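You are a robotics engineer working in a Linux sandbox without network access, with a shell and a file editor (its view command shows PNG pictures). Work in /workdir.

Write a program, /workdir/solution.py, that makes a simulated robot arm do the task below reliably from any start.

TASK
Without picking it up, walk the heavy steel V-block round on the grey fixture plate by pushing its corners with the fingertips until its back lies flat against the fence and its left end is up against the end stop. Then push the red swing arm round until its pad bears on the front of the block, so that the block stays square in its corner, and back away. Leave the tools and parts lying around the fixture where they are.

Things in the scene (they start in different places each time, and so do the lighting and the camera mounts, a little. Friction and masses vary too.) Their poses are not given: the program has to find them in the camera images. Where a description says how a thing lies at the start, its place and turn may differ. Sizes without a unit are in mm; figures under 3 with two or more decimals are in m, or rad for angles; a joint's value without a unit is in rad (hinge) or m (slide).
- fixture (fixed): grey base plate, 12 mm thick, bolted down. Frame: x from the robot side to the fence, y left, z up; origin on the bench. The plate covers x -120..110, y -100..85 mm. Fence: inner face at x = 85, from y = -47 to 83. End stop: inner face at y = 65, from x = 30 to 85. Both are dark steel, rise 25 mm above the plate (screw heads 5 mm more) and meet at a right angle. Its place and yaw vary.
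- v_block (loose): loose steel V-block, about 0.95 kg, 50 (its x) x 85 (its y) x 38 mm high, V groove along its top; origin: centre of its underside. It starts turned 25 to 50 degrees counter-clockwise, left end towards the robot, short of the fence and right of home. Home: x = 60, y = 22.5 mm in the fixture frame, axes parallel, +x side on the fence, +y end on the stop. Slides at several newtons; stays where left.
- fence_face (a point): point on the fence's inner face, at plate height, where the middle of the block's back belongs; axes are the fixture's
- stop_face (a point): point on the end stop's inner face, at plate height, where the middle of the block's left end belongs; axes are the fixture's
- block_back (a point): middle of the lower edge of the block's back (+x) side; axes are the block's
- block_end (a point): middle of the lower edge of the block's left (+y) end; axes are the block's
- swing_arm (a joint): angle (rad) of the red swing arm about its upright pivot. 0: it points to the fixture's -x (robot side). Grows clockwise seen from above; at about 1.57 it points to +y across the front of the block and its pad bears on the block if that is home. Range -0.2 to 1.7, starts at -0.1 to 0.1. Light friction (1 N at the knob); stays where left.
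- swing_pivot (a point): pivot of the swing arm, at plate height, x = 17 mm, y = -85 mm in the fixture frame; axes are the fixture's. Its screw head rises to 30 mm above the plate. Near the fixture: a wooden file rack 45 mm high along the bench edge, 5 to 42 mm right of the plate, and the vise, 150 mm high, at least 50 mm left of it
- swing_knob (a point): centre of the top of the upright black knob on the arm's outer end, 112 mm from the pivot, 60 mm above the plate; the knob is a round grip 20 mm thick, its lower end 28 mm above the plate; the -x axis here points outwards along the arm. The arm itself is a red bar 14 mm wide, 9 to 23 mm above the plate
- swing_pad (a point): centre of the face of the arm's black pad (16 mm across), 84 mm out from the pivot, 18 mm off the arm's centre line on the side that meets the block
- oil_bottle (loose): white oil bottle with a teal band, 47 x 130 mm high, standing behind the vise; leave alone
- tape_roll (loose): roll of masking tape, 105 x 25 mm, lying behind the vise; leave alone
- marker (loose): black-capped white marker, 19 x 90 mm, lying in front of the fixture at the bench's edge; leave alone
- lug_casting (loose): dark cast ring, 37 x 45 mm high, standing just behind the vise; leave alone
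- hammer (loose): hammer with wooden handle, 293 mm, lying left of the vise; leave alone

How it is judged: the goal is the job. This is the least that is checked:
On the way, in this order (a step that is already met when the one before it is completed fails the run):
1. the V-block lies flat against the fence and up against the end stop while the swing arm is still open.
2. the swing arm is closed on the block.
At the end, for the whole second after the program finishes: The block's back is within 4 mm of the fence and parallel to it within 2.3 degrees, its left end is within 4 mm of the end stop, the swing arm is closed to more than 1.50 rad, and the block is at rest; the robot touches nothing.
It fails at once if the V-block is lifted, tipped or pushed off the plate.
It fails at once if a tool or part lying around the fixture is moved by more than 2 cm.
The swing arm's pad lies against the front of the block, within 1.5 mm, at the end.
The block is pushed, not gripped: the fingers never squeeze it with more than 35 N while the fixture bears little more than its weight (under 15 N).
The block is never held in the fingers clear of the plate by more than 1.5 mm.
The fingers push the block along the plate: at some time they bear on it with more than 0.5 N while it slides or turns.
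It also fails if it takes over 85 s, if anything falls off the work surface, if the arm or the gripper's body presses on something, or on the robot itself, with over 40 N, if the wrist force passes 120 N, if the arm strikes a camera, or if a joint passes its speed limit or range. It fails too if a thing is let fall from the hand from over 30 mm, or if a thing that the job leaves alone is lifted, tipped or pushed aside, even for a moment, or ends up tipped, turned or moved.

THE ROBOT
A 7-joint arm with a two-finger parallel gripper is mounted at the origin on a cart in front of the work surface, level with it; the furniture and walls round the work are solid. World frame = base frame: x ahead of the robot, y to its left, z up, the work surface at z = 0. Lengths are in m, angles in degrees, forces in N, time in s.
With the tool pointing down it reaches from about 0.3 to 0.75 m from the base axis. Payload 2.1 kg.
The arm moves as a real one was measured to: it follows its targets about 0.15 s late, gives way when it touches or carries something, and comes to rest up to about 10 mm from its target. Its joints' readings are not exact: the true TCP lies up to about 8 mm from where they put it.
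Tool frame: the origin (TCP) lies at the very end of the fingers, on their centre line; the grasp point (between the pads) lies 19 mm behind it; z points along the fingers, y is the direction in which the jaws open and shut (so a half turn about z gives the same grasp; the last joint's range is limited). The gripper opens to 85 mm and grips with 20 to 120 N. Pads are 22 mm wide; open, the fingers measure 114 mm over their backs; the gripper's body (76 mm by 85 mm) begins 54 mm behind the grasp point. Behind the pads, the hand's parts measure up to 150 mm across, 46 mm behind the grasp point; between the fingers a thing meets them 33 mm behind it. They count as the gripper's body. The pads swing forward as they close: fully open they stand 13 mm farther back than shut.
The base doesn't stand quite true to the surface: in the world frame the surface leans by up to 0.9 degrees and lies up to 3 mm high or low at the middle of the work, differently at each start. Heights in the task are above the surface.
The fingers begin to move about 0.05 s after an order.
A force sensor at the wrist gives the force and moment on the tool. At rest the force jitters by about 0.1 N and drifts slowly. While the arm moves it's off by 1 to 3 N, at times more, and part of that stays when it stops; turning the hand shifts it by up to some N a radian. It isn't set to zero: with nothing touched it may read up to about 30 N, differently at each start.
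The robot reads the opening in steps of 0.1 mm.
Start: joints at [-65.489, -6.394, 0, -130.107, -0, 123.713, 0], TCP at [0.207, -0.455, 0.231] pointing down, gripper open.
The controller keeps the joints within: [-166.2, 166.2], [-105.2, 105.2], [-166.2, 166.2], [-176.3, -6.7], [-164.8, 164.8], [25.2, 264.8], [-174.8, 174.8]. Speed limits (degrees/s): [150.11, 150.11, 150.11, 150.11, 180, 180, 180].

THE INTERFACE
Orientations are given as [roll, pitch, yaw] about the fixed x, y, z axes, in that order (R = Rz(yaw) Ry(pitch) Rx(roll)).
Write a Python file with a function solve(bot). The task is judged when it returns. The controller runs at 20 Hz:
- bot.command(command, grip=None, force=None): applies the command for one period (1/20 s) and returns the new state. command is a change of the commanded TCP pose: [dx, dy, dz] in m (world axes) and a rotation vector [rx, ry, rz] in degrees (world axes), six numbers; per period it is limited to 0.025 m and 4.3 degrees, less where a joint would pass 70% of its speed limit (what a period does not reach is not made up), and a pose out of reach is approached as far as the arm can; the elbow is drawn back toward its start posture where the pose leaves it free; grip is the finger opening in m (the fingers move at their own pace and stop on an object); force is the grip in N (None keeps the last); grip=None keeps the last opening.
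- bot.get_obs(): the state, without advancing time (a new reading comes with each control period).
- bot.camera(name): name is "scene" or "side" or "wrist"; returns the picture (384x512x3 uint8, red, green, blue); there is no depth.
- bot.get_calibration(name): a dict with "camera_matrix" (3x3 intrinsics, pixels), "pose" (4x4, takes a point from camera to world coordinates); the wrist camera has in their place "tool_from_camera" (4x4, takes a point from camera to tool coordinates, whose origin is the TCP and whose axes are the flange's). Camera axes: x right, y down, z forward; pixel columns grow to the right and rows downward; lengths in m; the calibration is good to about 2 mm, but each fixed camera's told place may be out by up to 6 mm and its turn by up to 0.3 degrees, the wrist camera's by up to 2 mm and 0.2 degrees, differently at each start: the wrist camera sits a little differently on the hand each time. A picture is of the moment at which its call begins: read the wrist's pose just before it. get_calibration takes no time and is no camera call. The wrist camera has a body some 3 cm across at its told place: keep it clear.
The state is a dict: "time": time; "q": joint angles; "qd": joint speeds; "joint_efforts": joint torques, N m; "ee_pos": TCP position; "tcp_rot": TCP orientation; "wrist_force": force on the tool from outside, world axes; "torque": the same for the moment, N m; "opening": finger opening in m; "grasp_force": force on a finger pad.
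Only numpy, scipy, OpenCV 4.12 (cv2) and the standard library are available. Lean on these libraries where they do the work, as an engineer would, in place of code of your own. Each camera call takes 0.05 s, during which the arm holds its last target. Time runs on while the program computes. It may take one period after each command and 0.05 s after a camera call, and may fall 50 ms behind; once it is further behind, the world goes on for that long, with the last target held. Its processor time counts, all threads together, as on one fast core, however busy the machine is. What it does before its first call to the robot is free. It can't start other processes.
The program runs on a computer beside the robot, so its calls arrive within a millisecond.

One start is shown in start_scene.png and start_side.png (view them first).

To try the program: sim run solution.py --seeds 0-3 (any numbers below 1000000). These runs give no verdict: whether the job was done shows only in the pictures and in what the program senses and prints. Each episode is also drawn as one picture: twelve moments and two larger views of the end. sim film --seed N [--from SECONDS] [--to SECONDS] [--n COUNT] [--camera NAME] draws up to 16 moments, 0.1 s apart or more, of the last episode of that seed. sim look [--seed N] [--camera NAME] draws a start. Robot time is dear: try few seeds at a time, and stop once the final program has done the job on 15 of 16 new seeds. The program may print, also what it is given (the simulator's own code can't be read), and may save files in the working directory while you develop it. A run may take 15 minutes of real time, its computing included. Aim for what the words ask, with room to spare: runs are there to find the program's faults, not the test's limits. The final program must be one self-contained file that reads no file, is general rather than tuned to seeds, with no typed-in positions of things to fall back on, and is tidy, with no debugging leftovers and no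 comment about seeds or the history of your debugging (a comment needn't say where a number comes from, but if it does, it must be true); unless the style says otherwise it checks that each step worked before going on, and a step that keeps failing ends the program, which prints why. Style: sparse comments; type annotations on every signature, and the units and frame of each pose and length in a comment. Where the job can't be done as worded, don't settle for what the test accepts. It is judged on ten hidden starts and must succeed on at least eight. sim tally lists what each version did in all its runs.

View /workdir/start_scene.png

View /workdir/start_side.png

```bash
cd /workdir; ls -la; sim --help; sim run --help; sim look --help; sim film --help; nproc; python3 -V; python3 -c "import cv2,scipy,numpy;print(cv2.__version__,scipy.__version__,numpy.__version__)"
```

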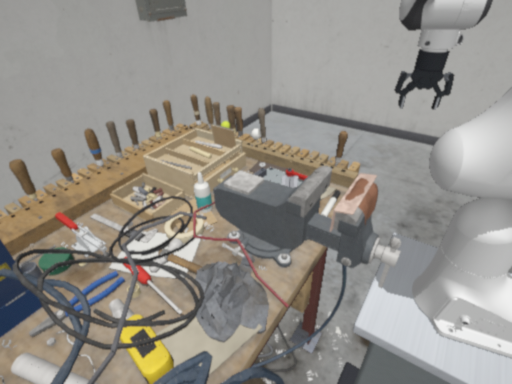

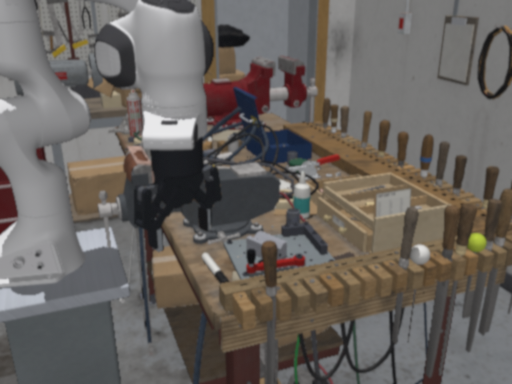

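```text
total 476
drwxr-xr-x  3 agent agent   4096 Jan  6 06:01 .
drwxr-xr-x 23 root  root    4096 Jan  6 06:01 ..
drwxr-xr-x  2 agent agent   4096 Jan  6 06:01 pics
-rw-r--r--  1 agent agent 246405 Jan  1  1970 start_scene.png
-rw-r--r--  1 agent agent 223863 Jan  1  1970 start_side.png
usage: sim [-h] {run,look,film,tally} ...

positional arguments:
  {run,look,film,tally}

options:
  -h, --help            show this help message and exit
usage: sim run [-h] [--seeds SEEDS] [--film] program

positional arguments:
  program

options:
  -h, --help     show this help message and exit
  --seeds SEEDS
  --film
usage: sim look [-h] [--seed SEED] [--camera CAMERA]

options:
  -h, --help       show this help message and exit
  --seed SEED
  --camera CAMERA
usage: sim film [-h] [--seed SEED] [--from START] [--to STOP] [--n N]
                [--camera CAMERA]

options:
  -h, --help       show this help message and exit
  --seed SEED
  --from START
  --to STOP
  --n N
  --camera CAMERA
4
Python 3.13.15
4.12.0 1.16.1 2.3.5
```

```bash
cd /workdir; sim look --seed 1; sim look --seed 2 --camera side; sim look --seed 1 --camera wrist; ls pics; cat > p0.py <<'E'
import numpy as np, cv2, pickle
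def solve(bot):
    np.set_printoptions(precision=4,suppress=True)
    print(bot.get_obs())
    for n in ("scene","side","wrist"):
        print(n,bot.get_calibration(n))
E
sim run p0.py --seeds 1
```

```text
picture: /workdir/pics/look_1.png
picture: /workdir/pics/look_2.png
picture: /workdir/pics/look_3.png
look_1.png
look_2.png
look_3.png
seed 1: ran (1.3 s)
  peaks (forces smoothed over 0.04 s; joint_speed as a share of its limit): {'wrist_N': 0.04, 'joint_speed': 0.0}
  printed:
    {'time': 0.0, 'q': array([ -65.4888,   -6.4318,    0.0003, -130.1571,    0.0005,  123.7072,
             -0.0007]), 'qd': array([-0.0819, -0.0359,  0.12  ,  0.0326,  0.0773,  0.01  ,  0.0751]), 'joint_efforts': array([  0.3017, -26.5967,   0.2651,  22.9756,   0.6825,   2.4374,
            -0.0138]), 'ee_pos': array([ 0.2073, -0.4546,  0.2312]), 'tcp_rot': array([-179.9996,    0.0181,  -65.488 ]), 'wrist_force': array([ 1.1131, -6.9168, -3.1608]), 'torque': array([ 0.0185, -0.0065,  0.0032]), 'grasp_force': 0.0, 'opening': 0.085386}
    scene {'camera_matrix': array([[301.4392,   0.    , 257.5697],
           [  0.    , 301.4392, 194.3164],
           [  0.    ,   0.    ,   1.    ]]), 'pose': array([[-0.8304, -0.3476,  0.4355,  0.147 ],
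           [-0.5571,  0.5088, -0.6563,  0.552 ],
           [ 0.0066, -0.7876, -0.6161,  0.5826],
           [ 0.    ,  0.    ,  0.    ,  1.    ]])}
    side {'camera_matrix': array([[520.2248,   0.    , 256.5363],
           [  0.    , 520.2248, 199.8361],
           [  0.    ,   0.    ,   1.    ]]), 'pose': array([[ 0.9261, -0.1774,  0.3329,  0.0513],
           [-0.3766, -0.385 ,  0.8426, -1.1403],
           [-0.0213, -0.9057, -0.4234,  0.6103],
           [ 0.    ,  0.    ,  0.    ,  1.    ]])}
    wrist {'camera_matrix': array([[402.5422,   0.    , 253.1972],
           [  0.    , 402.5422, 194.2522],
           [  0.    ,   0.    ,   1.    ]]), 'tool_from_camera': array([[ 0.0005,  0.9559,  0.2937, -0.0757],
           [-1.    ,  0.0001,  0.0012,  0.0052],
           [ 0.0011, -0.2937,  0.9559, -0.1433],
           [ 0.    ,  0.    ,  0.    ,  1.    ]])}
1 run
```

```bash
cd /workdir; python3 -c "
import cv2
for n in ('side','scene'):
    a=cv2.imread(f'start_{n}.png')
    c=a[170:330,170:390] if n=='side' else a[110:270,170:390]
    cv2.imwrite(f'pics/z_{n}.png',cv2.resize(c,None,fx=5,fy=5,interpolation=cv2.INTER_CUBIC))
"; ls pics
```

View /workdir/pics/z_side.png

View /workdir/pics/look_1.png

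View /workdir/pics/look_2.png

View /workdir/pics/look_3.png

```text
look_1.png
look_2.png
look_3.png
z_scene.png
z_side.png
```

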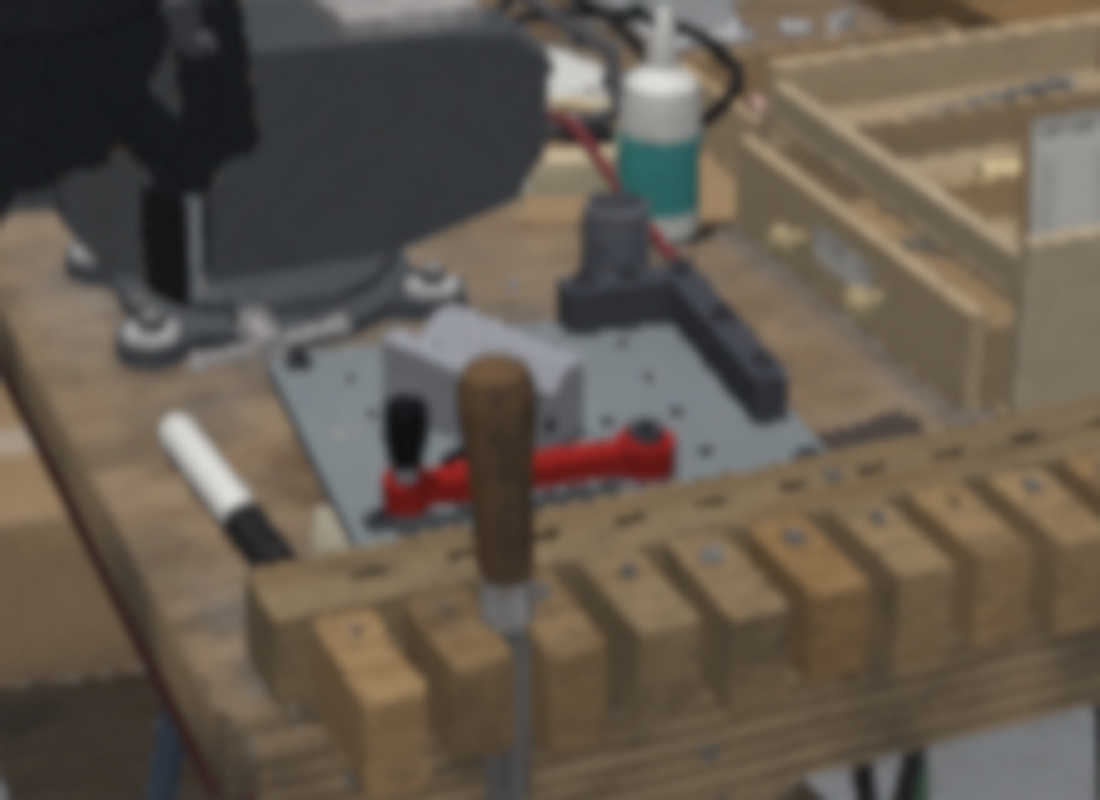

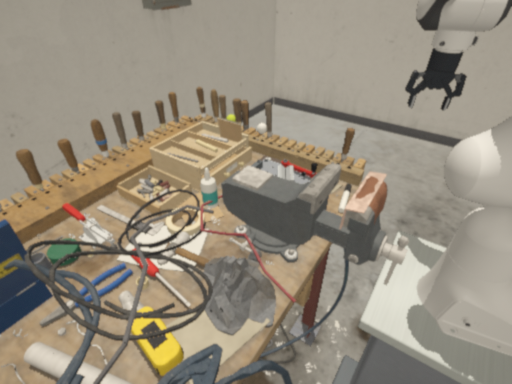

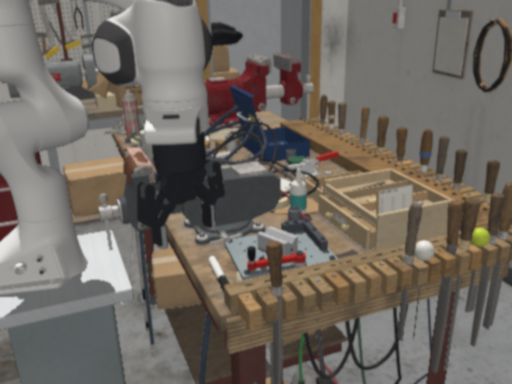

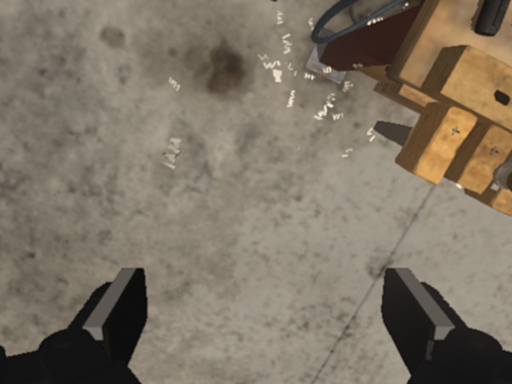

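```bash
cd /workdir; mkdir -p data; cat > p1.py <<'E'
import numpy as np, cv2, pickle, time
from scipy.spatial.transform import Rotation as R
def solve(bot):
    np.set_printoptions(precision=4,suppress=True)
    o=bot.get_obs()
    cal={n:bot.get_calibration(n) for n in ("scene","side","wrist")}
    D=dict(cal=cal,side=bot.camera("side"),scene=bot.camera("scene"),views=[],log=[])
    st=dict(p=o['ee_pos'].copy(),r=R.from_euler('xyz',o['tcp_rot'],degrees=True))
    def go(p,e,T,grip=None):
        p0,r0=st['p'],st['r']; r1=R.from_euler('xyz',e,degrees=True); rv=(r1*r0.inv()).as_rotvec(); n=int(T*20); s0=0
        for i in range(n+14):
            u=min(1,(i+1)/n); s=u*u*(3-2*u)
            o=bot.command(np.r_[(p-p0)*(s-s0),np.degrees(rv)*(s-s0)],grip=grip); s0=s
            D['log'].append((p0+(p-p0)*s,o))
        st['p']=np.array(p);st['r']=r1
        o=bot.get_obs(); print(p,o['ee_pos']-p,o['tcp_rot'],o['wrist_force'],o['q'])
        D['views'].append((o,bot.camera('wrist')))
    go(np.array([.46,-.26,.26]),[180,0,0],2.5,0.085)
    go(np.array([.48,-.26,.19]),[180,0,0],1)
    go(np.array([.48,-.26,.12]),[180,0,0],1)
    go(np.array([.52,-.26,.12]),[180,0,0],1,0.05)
    go(np.array([.46,-.26,.12]),[180,0,0],1,0.0)
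    D['side2']=bot.camera('side')
    pickle.dump(D,open(f'data/a_{time.time_ns()}.pkl','wb'))
E
sim run p1.py --seeds 1-2; python3 -c "
import pickle,glob,cv2,numpy as np
for k,f in enumerate(sorted(glob.glob('data/a_*'))):
    D=pickle.load(open(f,'rb')); v=[i for o,i in D['views']]+[D['side2']]
    cv2.imwrite(f'pics/a{k}.png',np.vstack([np.hstack(v[:3]),np.hstack(v[3:])])[...,::-1])
    cv2.imwrite(f'pics/b{k}.png',cv2.resize(v[2],None,fx=3,fy=3,interpolation=cv2.INTER_CUBIC)[...,::-1])
"
```

```text
seed 1: ran (11.85 s, 0.15 s of it while the program computed)
  peaks (forces smoothed over 0.04 s; joint_speed as a share of its limit): {'wrist_N': 0.66, 'joint_speed': 0.1}
  printed:
    [ 0.46 -0.26  0.26] [ 0.0001 -0.0007 -0.0008] [179.148   -0.8912  -0.7055] [ 1.5343 -5.2121 -3.0379] [ -39.4331   -4.1272    9.8479 -123.4223    0.4528  120.5469  -29.117 ]
    [ 0.48 -0.26  0.19] [-0.0028  0.0037 -0.0002] [-178.7789    0.5478    0.3546] [ 1.6522 -5.2889 -3.0225] [ -34.5863    4.1626    6.1057 -123.711     0.4531  126.7802  -29.116 ]
    [ 0.48 -0.26  0.12] [-0.0023  0.0039  0.0004] [-178.6637    0.518     0.2989] [ 1.7011 -5.2373 -3.0221] [ -32.0836   10.4751    3.596  -126.8713    0.3864  136.2272  -29.1156]
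    [ 0.52 -0.26  0.12] [-0.0003  0.0029  0.0005] [-179.4408   -1.0395    0.5608] [ 1.5135 -5.2641 -3.0564] [ -29.3003   14.9698    2.7297 -120.7355    0.3882  136.3569  -27.5125]
    [ 0.46 -0.26  0.12] [ 0.0014  0.0025 -0.0029] [-179.0941    1.0778   -0.8103] [ 1.8412 -5.4109 -3.1437] [ -29.4003    8.9783    0.1299 -129.4914    0.3856  137.0898  -28.7385]
seed 2: ran (11.76 s, 0.06 s of it while the program computed)
  peaks (forces smoothed over 0.04 s; joint_speed as a share of its limit): {'wrist_N': 0.65, 'joint_speed': 0.1}
  printed:
    [ 0.46 -0.26  0.26] [ 0.     -0.0007 -0.0009] [179.1556  -0.8834  -0.7093] [ -0.2754  -2.2765 -10.4731] [ -39.4352   -4.1279    9.8493 -123.4294    0.4564  120.5428  -29.1156]
    [ 0.48 -0.26  0.19] [-0.0028  0.0038 -0.0002] [-178.7785    0.5509    0.3602] [ -0.2432  -2.2153 -10.4522] [ -34.5832    4.1621    6.1069 -123.7124    0.4516  126.7782  -29.1162]
    [ 0.48 -0.26  0.12] [-0.0023  0.0039  0.0004] [-178.6613    0.5183    0.2934] [ -0.2714  -2.1664 -10.3393] [ -32.084    10.47      3.5952 -126.8779    0.3901  136.2274  -29.1139]
    [ 0.52 -0.26  0.12] [-0.0003  0.003   0.0005] [-179.4384   -1.0322    0.5585] [ -0.3791  -2.1669 -10.5525] [ -29.2966   14.9703    2.7276 -120.7397    0.3872  136.354   -27.5077]
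    [ 0.46 -0.26  0.12] [ 0.0014  0.0025 -0.003 ] [-179.0909    1.0787   -0.8102] [ -0.1625  -2.3044 -10.6261] [ -29.4       8.9763    0.1318 -129.4967    0.3888  137.0907  -28.7388]
seed 1 drawn, picture: /workdir/pics/film_3_1.png
seed 2 drawn, picture: /workdir/pics/film_3_2.png
2 run
```

View /workdir/pics/a0.png

View /workdir/pics/a1.png

View /workdir/pics/b0.png

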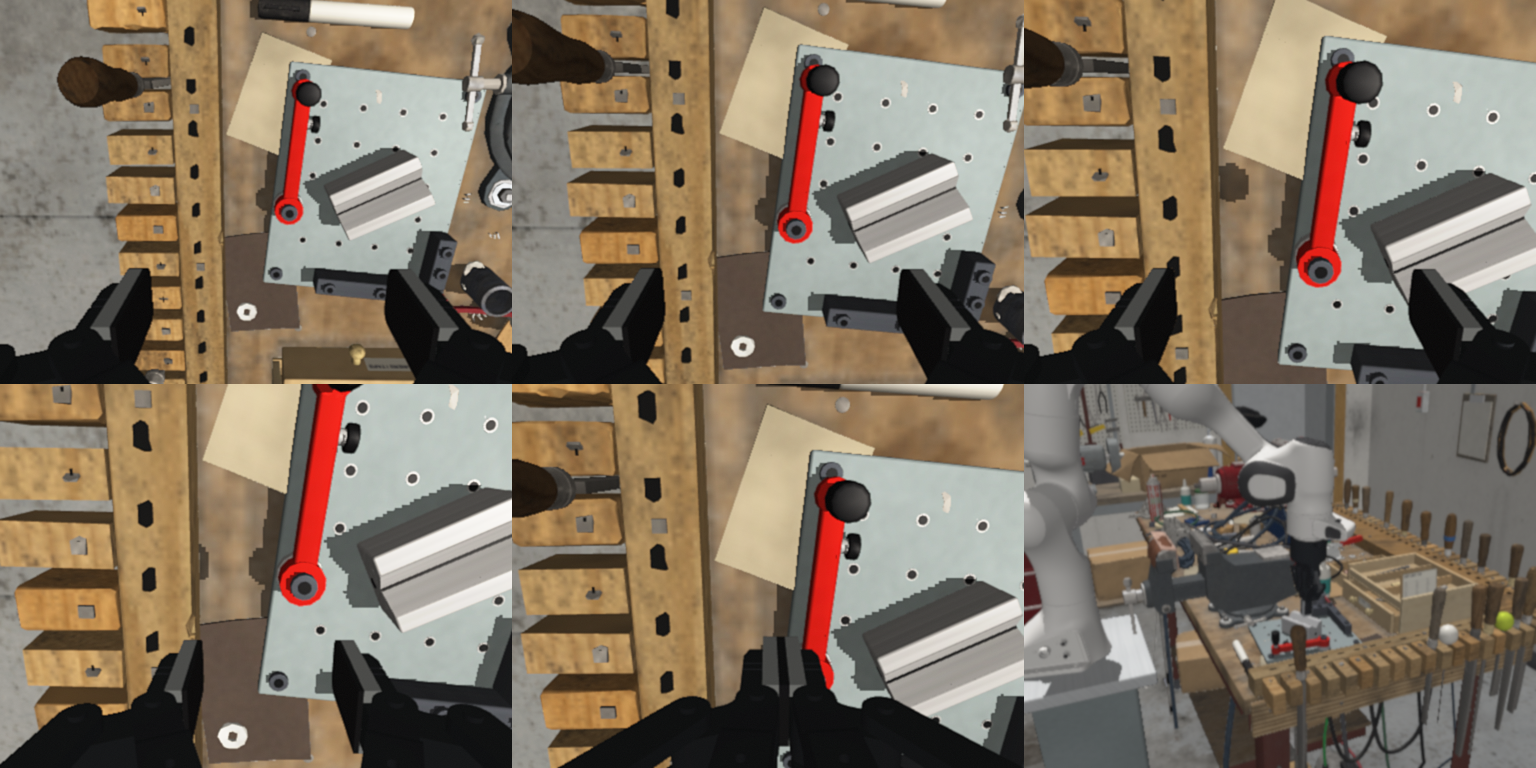

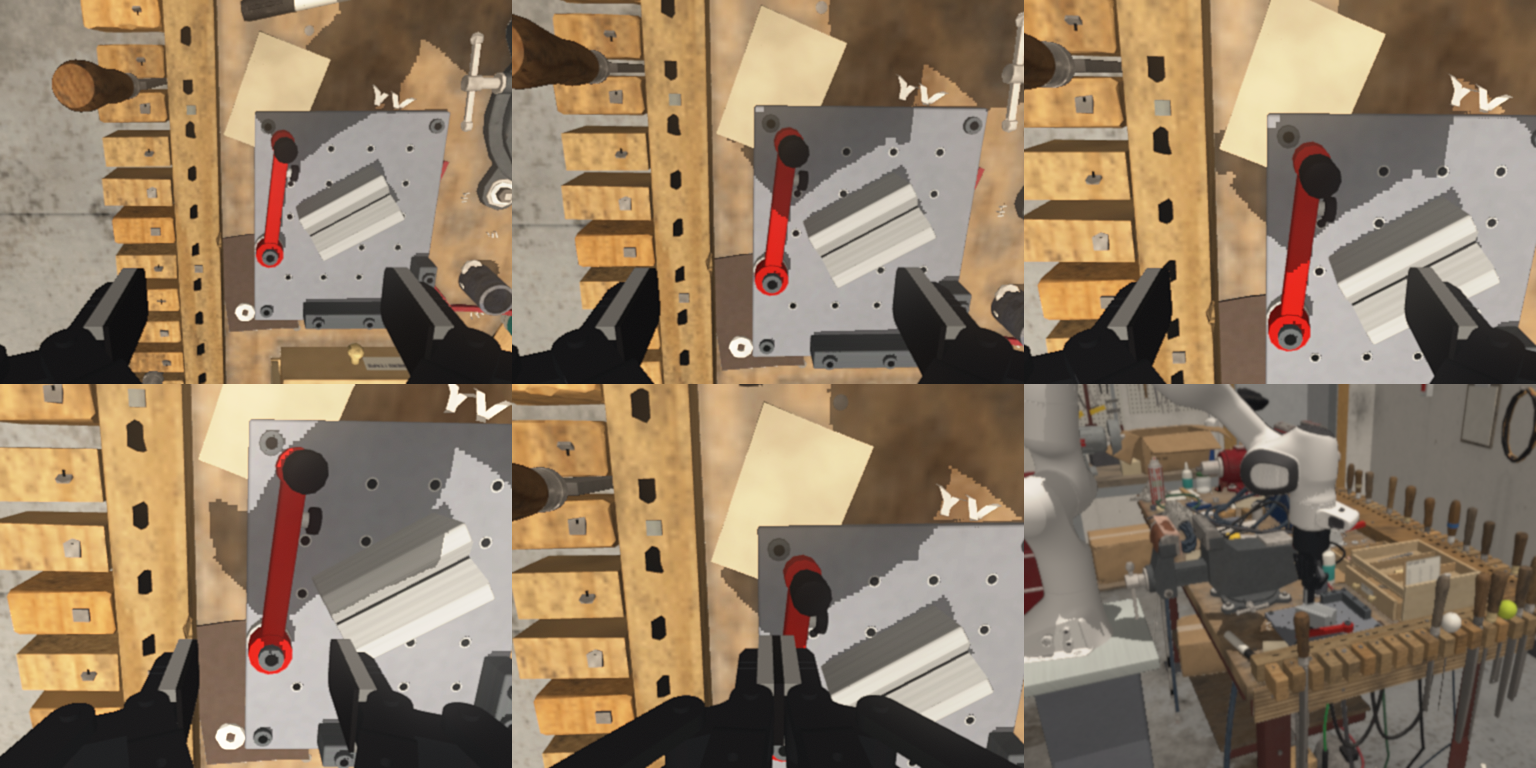

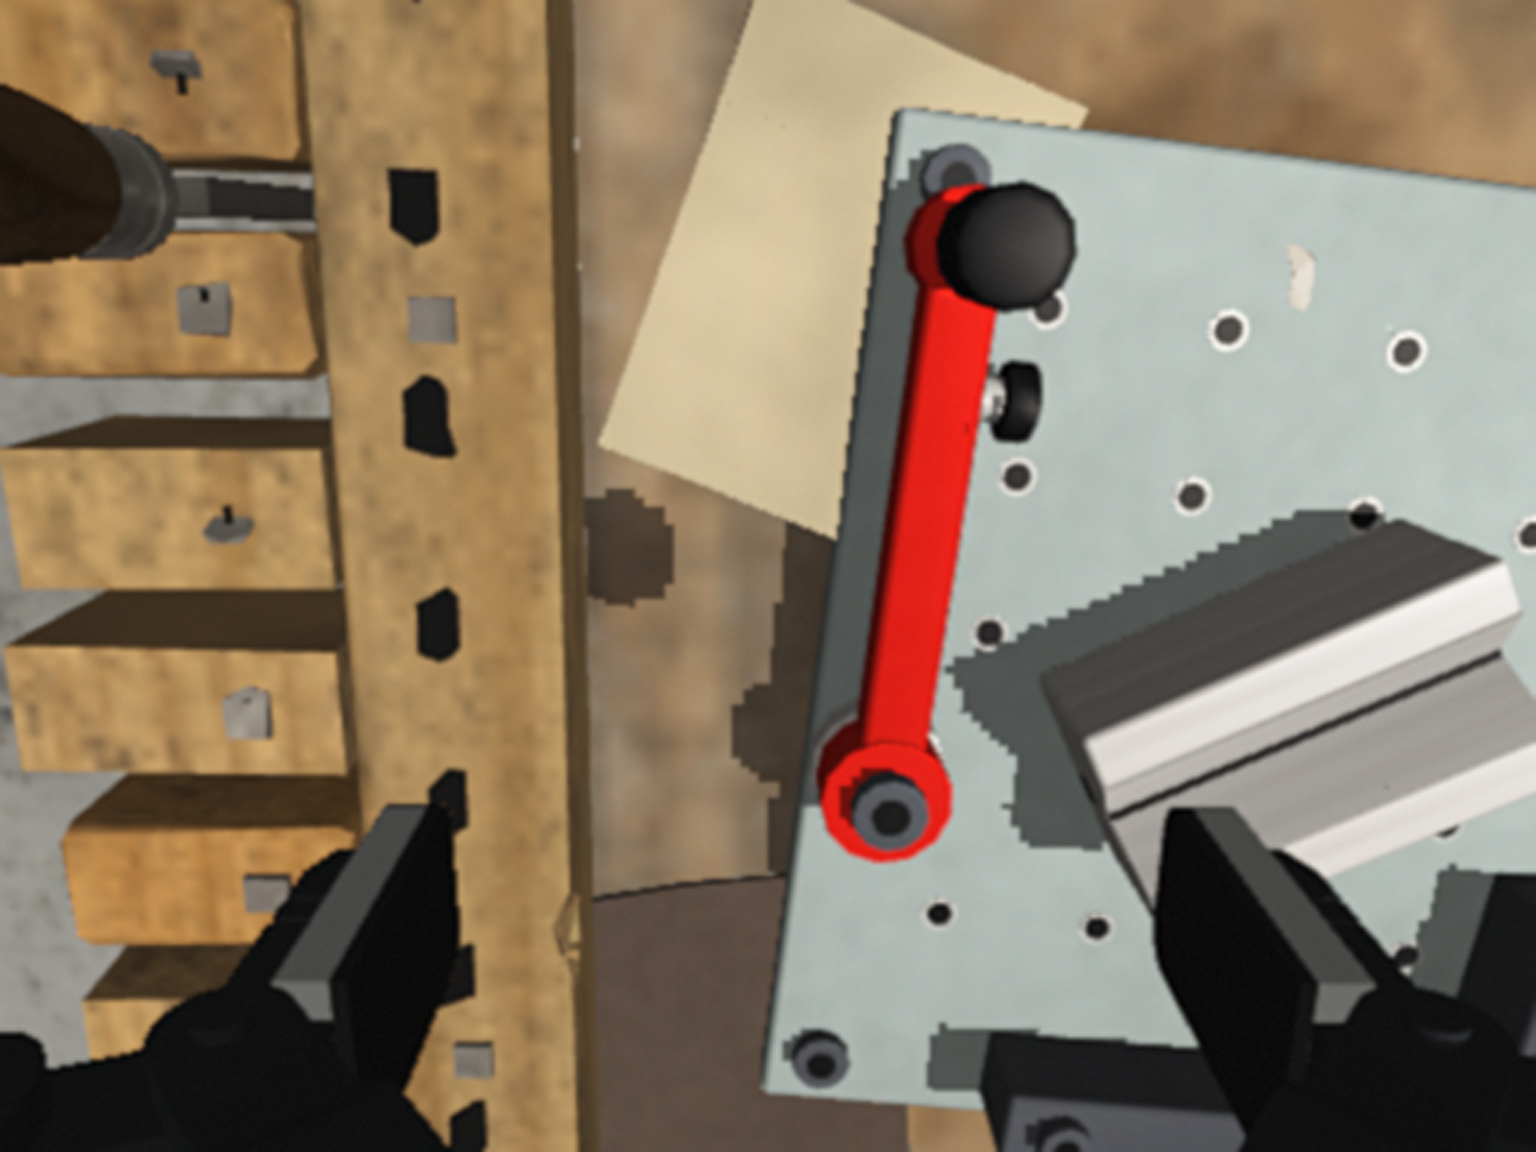

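```bash
cd /workdir; cat > t1.py <<'E'
import pickle,glob,cv2,numpy as np
from scipy.spatial.transform import Rotation as R
from scipy.optimize import least_squares
np.set_printoptions(precision=4,suppress=True)
def cam(D,o):
    T=np.eye(4);T[:3,:3]=R.from_euler('xyz',o['tcp_rot'],degrees=True).as_matrix();T[:3,3]=o['ee_pos']
    return T@np.array(D['cal']['wrist']['tool_from_camera'])
def tri(rays):
    A=np.zeros((3,3));b=np.zeros(3)
    for K,T,uv in rays:
        d=T[:3,:3]@np.linalg.solve(K,[*uv,1]);d/=np.linalg.norm(d);M=np.eye(3)-np.outer(d,d);A+=M;b+=M@T[:3,3]
    return np.linalg.solve(A,b)
fs=sorted(glob.glob('data/a_*'));Ds=[pickle.load(open(f,'rb')) for f in fs]
D=Ds[1];K=D['cal']['wrist']['camera_matrix']
print('handle',tri([(K,cam(D,D['views'][0][0]),(72,86)),(D['cal']['side']['camera_matrix'],D['cal']['side']['pose'],(275,243))]))
out=[]
for D,c in zip(Ds,[[(798.5-512,44),(764-512,312)],[(755-512,105),(752-512,355)]]):
    K=D['cal']['wrist']['camera_matrix'];o,im=D['views'][1];T=cam(D,o)
    P=[]
    for uv in c:
        d=T[:3,:3]@np.linalg.solve(K,[*uv,1]);P.append(T[:3,3]+d*(0.012-T[2,3])/d[2])
    e=P[1]-P[0];yaw=np.arctan2(e[1],e[0]);Rf=R.from_euler('z',yaw).as_matrix();org=P[0]-Rf@[-.12,-.1,0];print(P,np.linalg.norm(e),np.degrees(yaw),org)
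    for k in (0,1):
        o,im=D['views'][k];T=cam(D,o)
        s=.0005;y,x=np.meshgrid(np.arange(-.2,.12,s),np.arange(-.14,.13,s))
        W=np.stack([x,y,0*x],-1)@Rf.T+org;C=(W-T[:3,3])@T[:3,:3]@K.T
        r=cv2.remap(im,np.float32(C[...,0]/C[...,2]),np.float32(C[...,1]/C[...,2]),cv2.INTER_CUBIC)
        out.append(r)
cv2.imwrite('pics/r.png',np.vstack([np.hstack(out[:2]),np.hstack(out[2:])])[...,::-1])
E
python3 t1.py
```

View /workdir/pics/r.png

```text
handle [ 0.39   -0.3821  0.1355]
[array([ 0.3806, -0.2335,  0.012 ]), array([ 0.6105, -0.2584,  0.012 ])] 0.23122534096070538 -6.166062361671186 [ 0.5106 -0.147   0.012 ]
[array([ 0.4256, -0.2663,  0.012 ]), array([ 0.6568, -0.2696,  0.012 ])] 0.2312387180515265 -0.7983208279656028 [ 0.547 -0.168  0.012]
```

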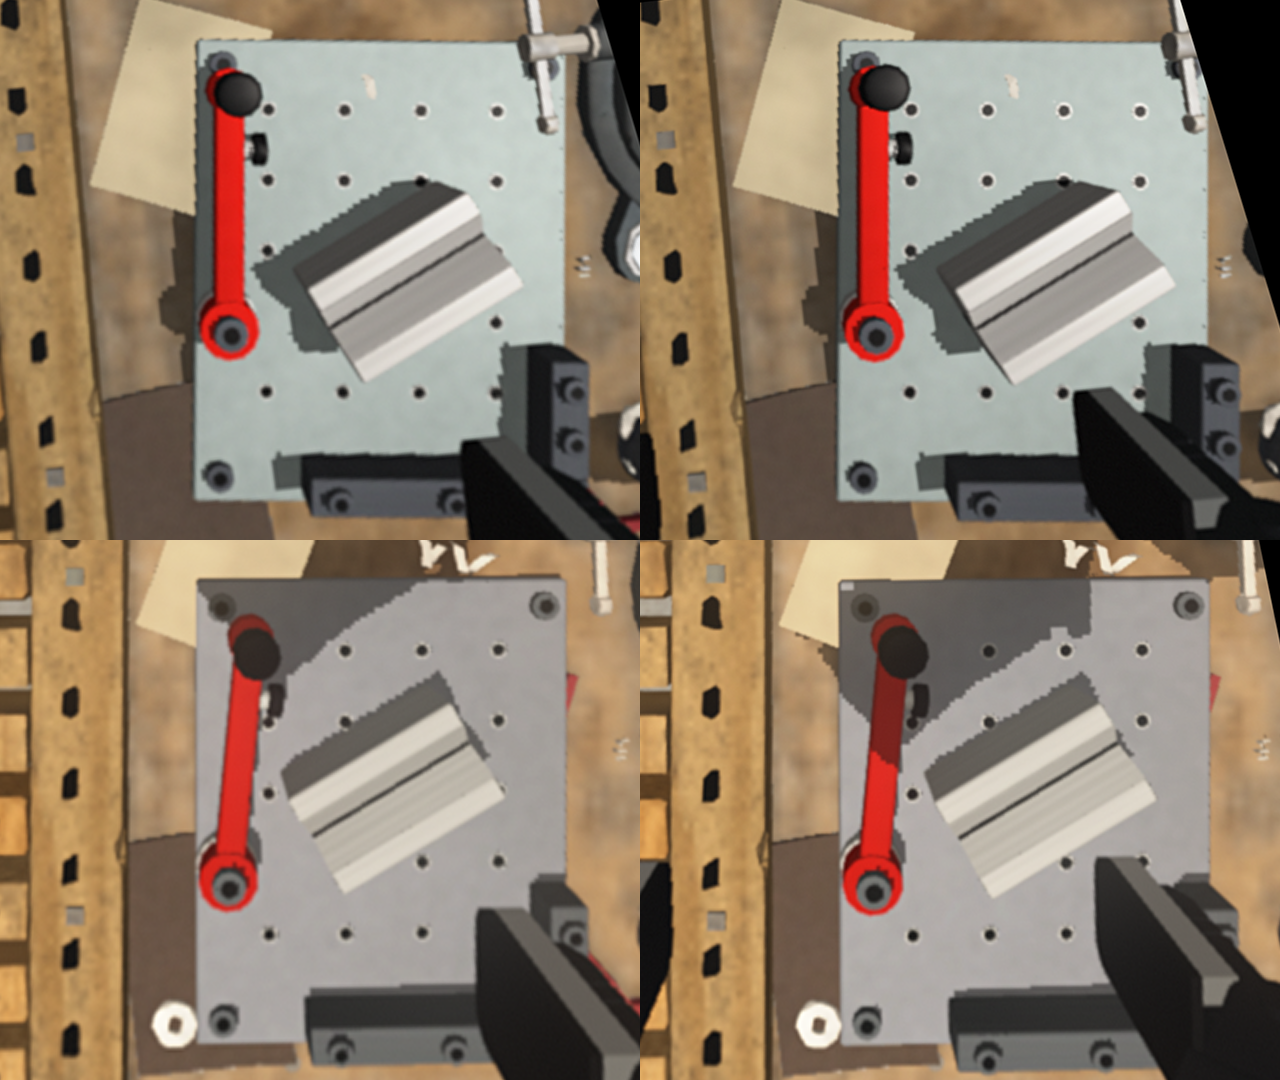

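```bash
cd /workdir; cat > base.py <<'E'
from __future__ import annotations

from collections import deque
from dataclasses import dataclass
from typing import Any, Callable

import cv2
import numpy as np
from scipy.ndimage import map_coordinates
from scipy.optimize import least_squares, minimize
from scipy.spatial.transform import Rotation

Array = np.ndarray
DT = 0.05
PLATE_TOP = 0.012

def transform(rot, pos):
    out = np.eye(4); out[:3, :3], out[:3, 3] = rot.as_matrix(), pos
    return out

def red_mask(image):
    r, g, b = np.moveaxis(image.astype(np.float32), 2, 0)
    return (r > 60) & (r > 2.2 * g) & (r > 2.2 * b)

def find_bar(image, K, T):
    step=0.002
    x, y = np.meshgrid(np.arange(0, .8, step), np.arange(-.8, .8, step))
    C=(np.stack([x,y,0*x+.03],-1)-T[:3,3])@T[:3,:3]@K.T
    m=cv2.remap(red_mask(image).astype(np.uint8),np.float32(C[...,0]/C[...,2]),np.float32(C[...,1]/C[...,2]),cv2.INTER_NEAREST)
    m[(C[...,2]<=0)|(np.hypot(x,y)<.3)|(np.hypot(x,y)>.75)]=0
    n,lab=cv2.connectedComponents(cv2.dilate(m,np.ones((21,21),np.uint8)))
    out=[]
    for k in range(1,n):
        s=(lab==k)&(m>0); P=np.c_[x[s],y[s]]
        if len(P)<20: continue
        c=P.mean(0); u=np.linalg.svd(P-c,full_matrices=False)[2][0]; u*=np.sign(u@c); t=(P-c)@u
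        out.append((len(P),np.ptp(t),c+u*(t.max()+t.min())/2,np.arctan2(u[1],u[0])))
    return out
E
cat > p2_tail.py <<'E'
import pickle,time
def solve(bot):
    np.set_printoptions(precision=4,suppress=True)
    R=Rotation
    o=bot.get_obs()
    cal={n:bot.get_calibration(n) for n in ("scene","side","wrist")}
    D=dict(cal=cal,side=bot.camera("side"),views=[],log=[])
    c=find_bar(D['side'],cal['side']['camera_matrix'],cal['side']['pose']); print(c)
    _,_,mid,yaw=min(c,key=lambda t:abs(t[1]-.135))
    st=dict(p=o['ee_pos'].copy(),r=R.from_euler('xyz',o['tcp_rot'],degrees=True))
    def go(p,e,T,grip=None):
        p0,r0=st['p'],st['r']; r1=R.from_euler('xyz',e,degrees=True); rv=(r1*r0.inv()).as_rotvec(); n=int(T*20); s0=0
        for i in range(n+8):
            u=min(1,(i+1)/n); s=u*u*(3-2*u)
            o=bot.command(np.r_[(p-p0)*(s-s0),np.degrees(rv)*(s-s0)],grip=grip); s0=s
            D['log'].append((p0+(p-p0)*s,o))
        st['p']=np.array(p);st['r']=r1
        o=bot.get_obs()
        D['views'].append((o,bot.camera('wrist')))
    Rz=R.from_euler('z',yaw)
    go(np.r_[mid,.21]+Rz.apply([.05,.06,0]),[180,0,np.degrees(yaw)],2.,0.0)
    go(np.r_[mid,.12]+Rz.apply([.10,.08,0]),[180,0,np.degrees(yaw)],1)
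    pickle.dump(D,open(f'data/b_{time.time_ns()}.pkl','wb'))
E
cat base.py p2_tail.py > p2.py
python3 -c "
from base import *
import pickle,glob
for f in sorted(glob.glob('data/a_*')):
    D=pickle.load(open(f,'rb'));c=D['cal']['side'];print(find_bar(D['side'],c['camera_matrix'],c['pose']))
np.set_printoptions(precision=4,suppress=True,linewidth=200)
for p,o in D['log'][64:100]: print(p,(o['ee_pos']-p)*1000,o['tcp_rot'],o['wrist_force'])
"
```

```text
[(727, np.float64(0.13876286044461683), array([ 0.46028122, -0.22212815]), np.float64(-0.07250566022277541))]
[(749, np.float64(0.10852708919097569), array([ 0.51891901, -0.25261269]), np.float64(-0.13143045596025593))]
[ 0.4601 -0.26    0.2595] [-0.0732 -0.6984 -0.3017] [179.1696  -0.8988  -0.7097] [ 1.6514 -5.2268 -3.1072]
[ 0.4606 -0.26    0.258 ] [-0.4862 -0.6773  1.1305] [179.1796  -0.9017  -0.7063] [ 1.6046 -5.2851 -3.1866]
[ 0.4612 -0.26    0.2557] [-1.1188 -0.631   3.3777] [179.1887  -0.9017  -0.7001] [ 1.5814 -5.3235 -3.1284]
[ 0.4621 -0.26    0.2527] [-1.9953 -0.5286  6.0491] [179.2198  -0.8722  -0.6937] [ 1.5003 -5.4714 -3.0353]
[ 0.4631 -0.26    0.2491] [-3.0034 -0.2202  8.8274] [179.2876  -0.8013  -0.6692] [ 2.0627 -5.2629 -2.7397]
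[ 0.4643 -0.26    0.2449] [-4.1849  0.255  11.4021] [179.4011  -0.665   -0.6286] [ 1.9206 -5.4315 -2.5461]
[ 0.4656 -0.26    0.2403] [-5.5619  0.9031 13.5076] [179.5749  -0.4506  -0.5802] [ 1.8073 -5.1033 -2.9474]
[ 0.467  -0.26    0.2354] [-7.0457  1.7559 15.1382] [179.8014  -0.171   -0.5165] [ 1.1202 -5.3029 -2.8406]
[ 0.4685 -0.26    0.2302] [-8.6391  2.7488 16.1822] [-179.9273    0.173    -0.4396] [ 0.623  -5.5098 -4.0282]
[ 0.47  -0.26   0.225] [-9.6414  3.4869 16.8804] [-179.688     0.4327   -0.357 ] [ 1.2212 -5.1069 -3.2262]
[ 0.4715 -0.26    0.2198] [-9.9092  3.8117 17.2028] [-179.5073    0.5741   -0.2732] [ 1.7041 -4.7034 -2.6685]
[ 0.473  -0.26    0.2146] [-9.6866  3.9773 17.1333] [-179.3612    0.641    -0.1861] [ 1.3804 -5.2565 -2.9952]
[ 0.4744 -0.26    0.2097] [-9.2686  4.0631 16.5497] [-179.2309    0.6802   -0.1   ] [ 1.9596 -5.6394 -2.6577]
[ 0.4757 -0.26    0.2051] [-8.8137  4.0909 15.539 ] [-179.1119    0.7011   -0.0252] [ 1.6374 -5.7085 -3.0267]
[ 0.4769 -0.26    0.2009] [-8.3132  4.1483 14.167 ] [-179.0038    0.7109    0.0437] [ 1.8022 -6.0268 -3.524 ]
[ 0.4779 -0.26    0.1973] [-7.7241  4.2577 12.5895] [-178.9105    0.7042    0.1121] [ 2.3383 -5.2866 -3.4421]
[ 0.4788 -0.26    0.1943] [-7.0845  4.3334 10.7702] [-178.833     0.6972    0.1782] [ 2.1416 -5.5615 -2.9014]
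[ 0.4794 -0.26    0.192 ] [-6.3818  4.4017  8.7488] [-178.7694    0.6847    0.2389] [ 1.6224 -5.1444 -2.7446]
[ 0.4799 -0.26    0.1905] [-5.5481  4.4493  6.5243] [-178.7198    0.6622    0.2882] [ 1.6336 -5.415  -3.1509]
[ 0.48 -0.26  0.19] [-4.6148  4.4683  4.0751] [-178.684     0.6393    0.3303] [ 1.9136 -5.1132 -3.0168]
[ 0.48 -0.26  0.19] [-3.8443  4.4056  1.8095] [-178.6627    0.6236    0.3547] [ 2.3761 -5.325  -3.1892]
[ 0.48 -0.26  0.19] [-3.3082  4.334   0.3945] [-178.6549    0.6039    0.3661] [ 2.1159 -5.5011 -3.2991]
[ 0.48 -0.26  0.19] [-3.031   4.2521 -0.2408] [-178.6631    0.5897    0.3733] [ 1.9409 -5.5753 -3.3033]
[ 0.48 -0.26  0.19] [-2.9019  4.1624 -0.2404] [-178.6822    0.5669    0.372 ] [ 1.6604 -5.5276 -2.7938]
[ 0.48 -0.26  0.19] [-2.7705  4.0275 -0.2215] [-178.7079    0.5418    0.3676] [ 1.7035 -5.2363 -3.1681]
[ 0.48 -0.26  0.19] [-2.7255  3.9142 -0.1882] [-178.7244    0.5279    0.3612] [ 1.7239 -5.2557 -2.995 ]
[ 0.48 -0.26  0.19] [-2.7307  3.8797 -0.2069] [-178.7314    0.5291    0.3603] [ 1.7664 -5.2761 -2.8832]
[ 0.48 -0.26  0.19] [-2.7272  3.8345 -0.1927] [-178.7401    0.5298    0.3579] [ 1.5783 -5.3055 -2.9309]
[ 0.48 -0.26  0.19] [-2.7016  3.8374 -0.2036] [-178.7494    0.5303    0.3612] [ 1.647  -5.4198 -2.9929]
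[ 0.48 -0.26  0.19] [-2.7364  3.7746 -0.2136] [-178.7551    0.5349    0.3554] [ 1.601  -5.4294 -2.8924]
[ 0.48 -0.26  0.19] [-2.6882  3.7833 -0.1752] [-178.7642    0.5313    0.3602] [ 1.6    -5.3347 -3.0024]
[ 0.48 -0.26  0.19] [-2.7337  3.7704 -0.2136] [-178.7677    0.5398    0.355 ] [ 1.6364 -5.2176 -3.061 ]
[ 0.48 -0.26  0.19] [-2.7275  3.7637 -0.2234] [-178.7723    0.5432    0.3577] [ 1.6616 -5.3331 -2.8678]
[ 0.48 -0.26  0.19] [-2.7702  3.7268 -0.2318] [-178.7789    0.5478    0.3546] [ 1.6522 -5.2889 -3.0225]
[ 0.48   -0.26    0.1895] [-2.7468  3.7573  0.2534] [-178.7907    0.5564    0.3646] [ 1.6754 -5.3502 -2.9174]
[ 0.48  -0.26   0.188] [-2.7794  3.6879  1.7315] [-178.7973    0.557     0.3582] [ 1.6664 -5.3237 -2.9833]
```

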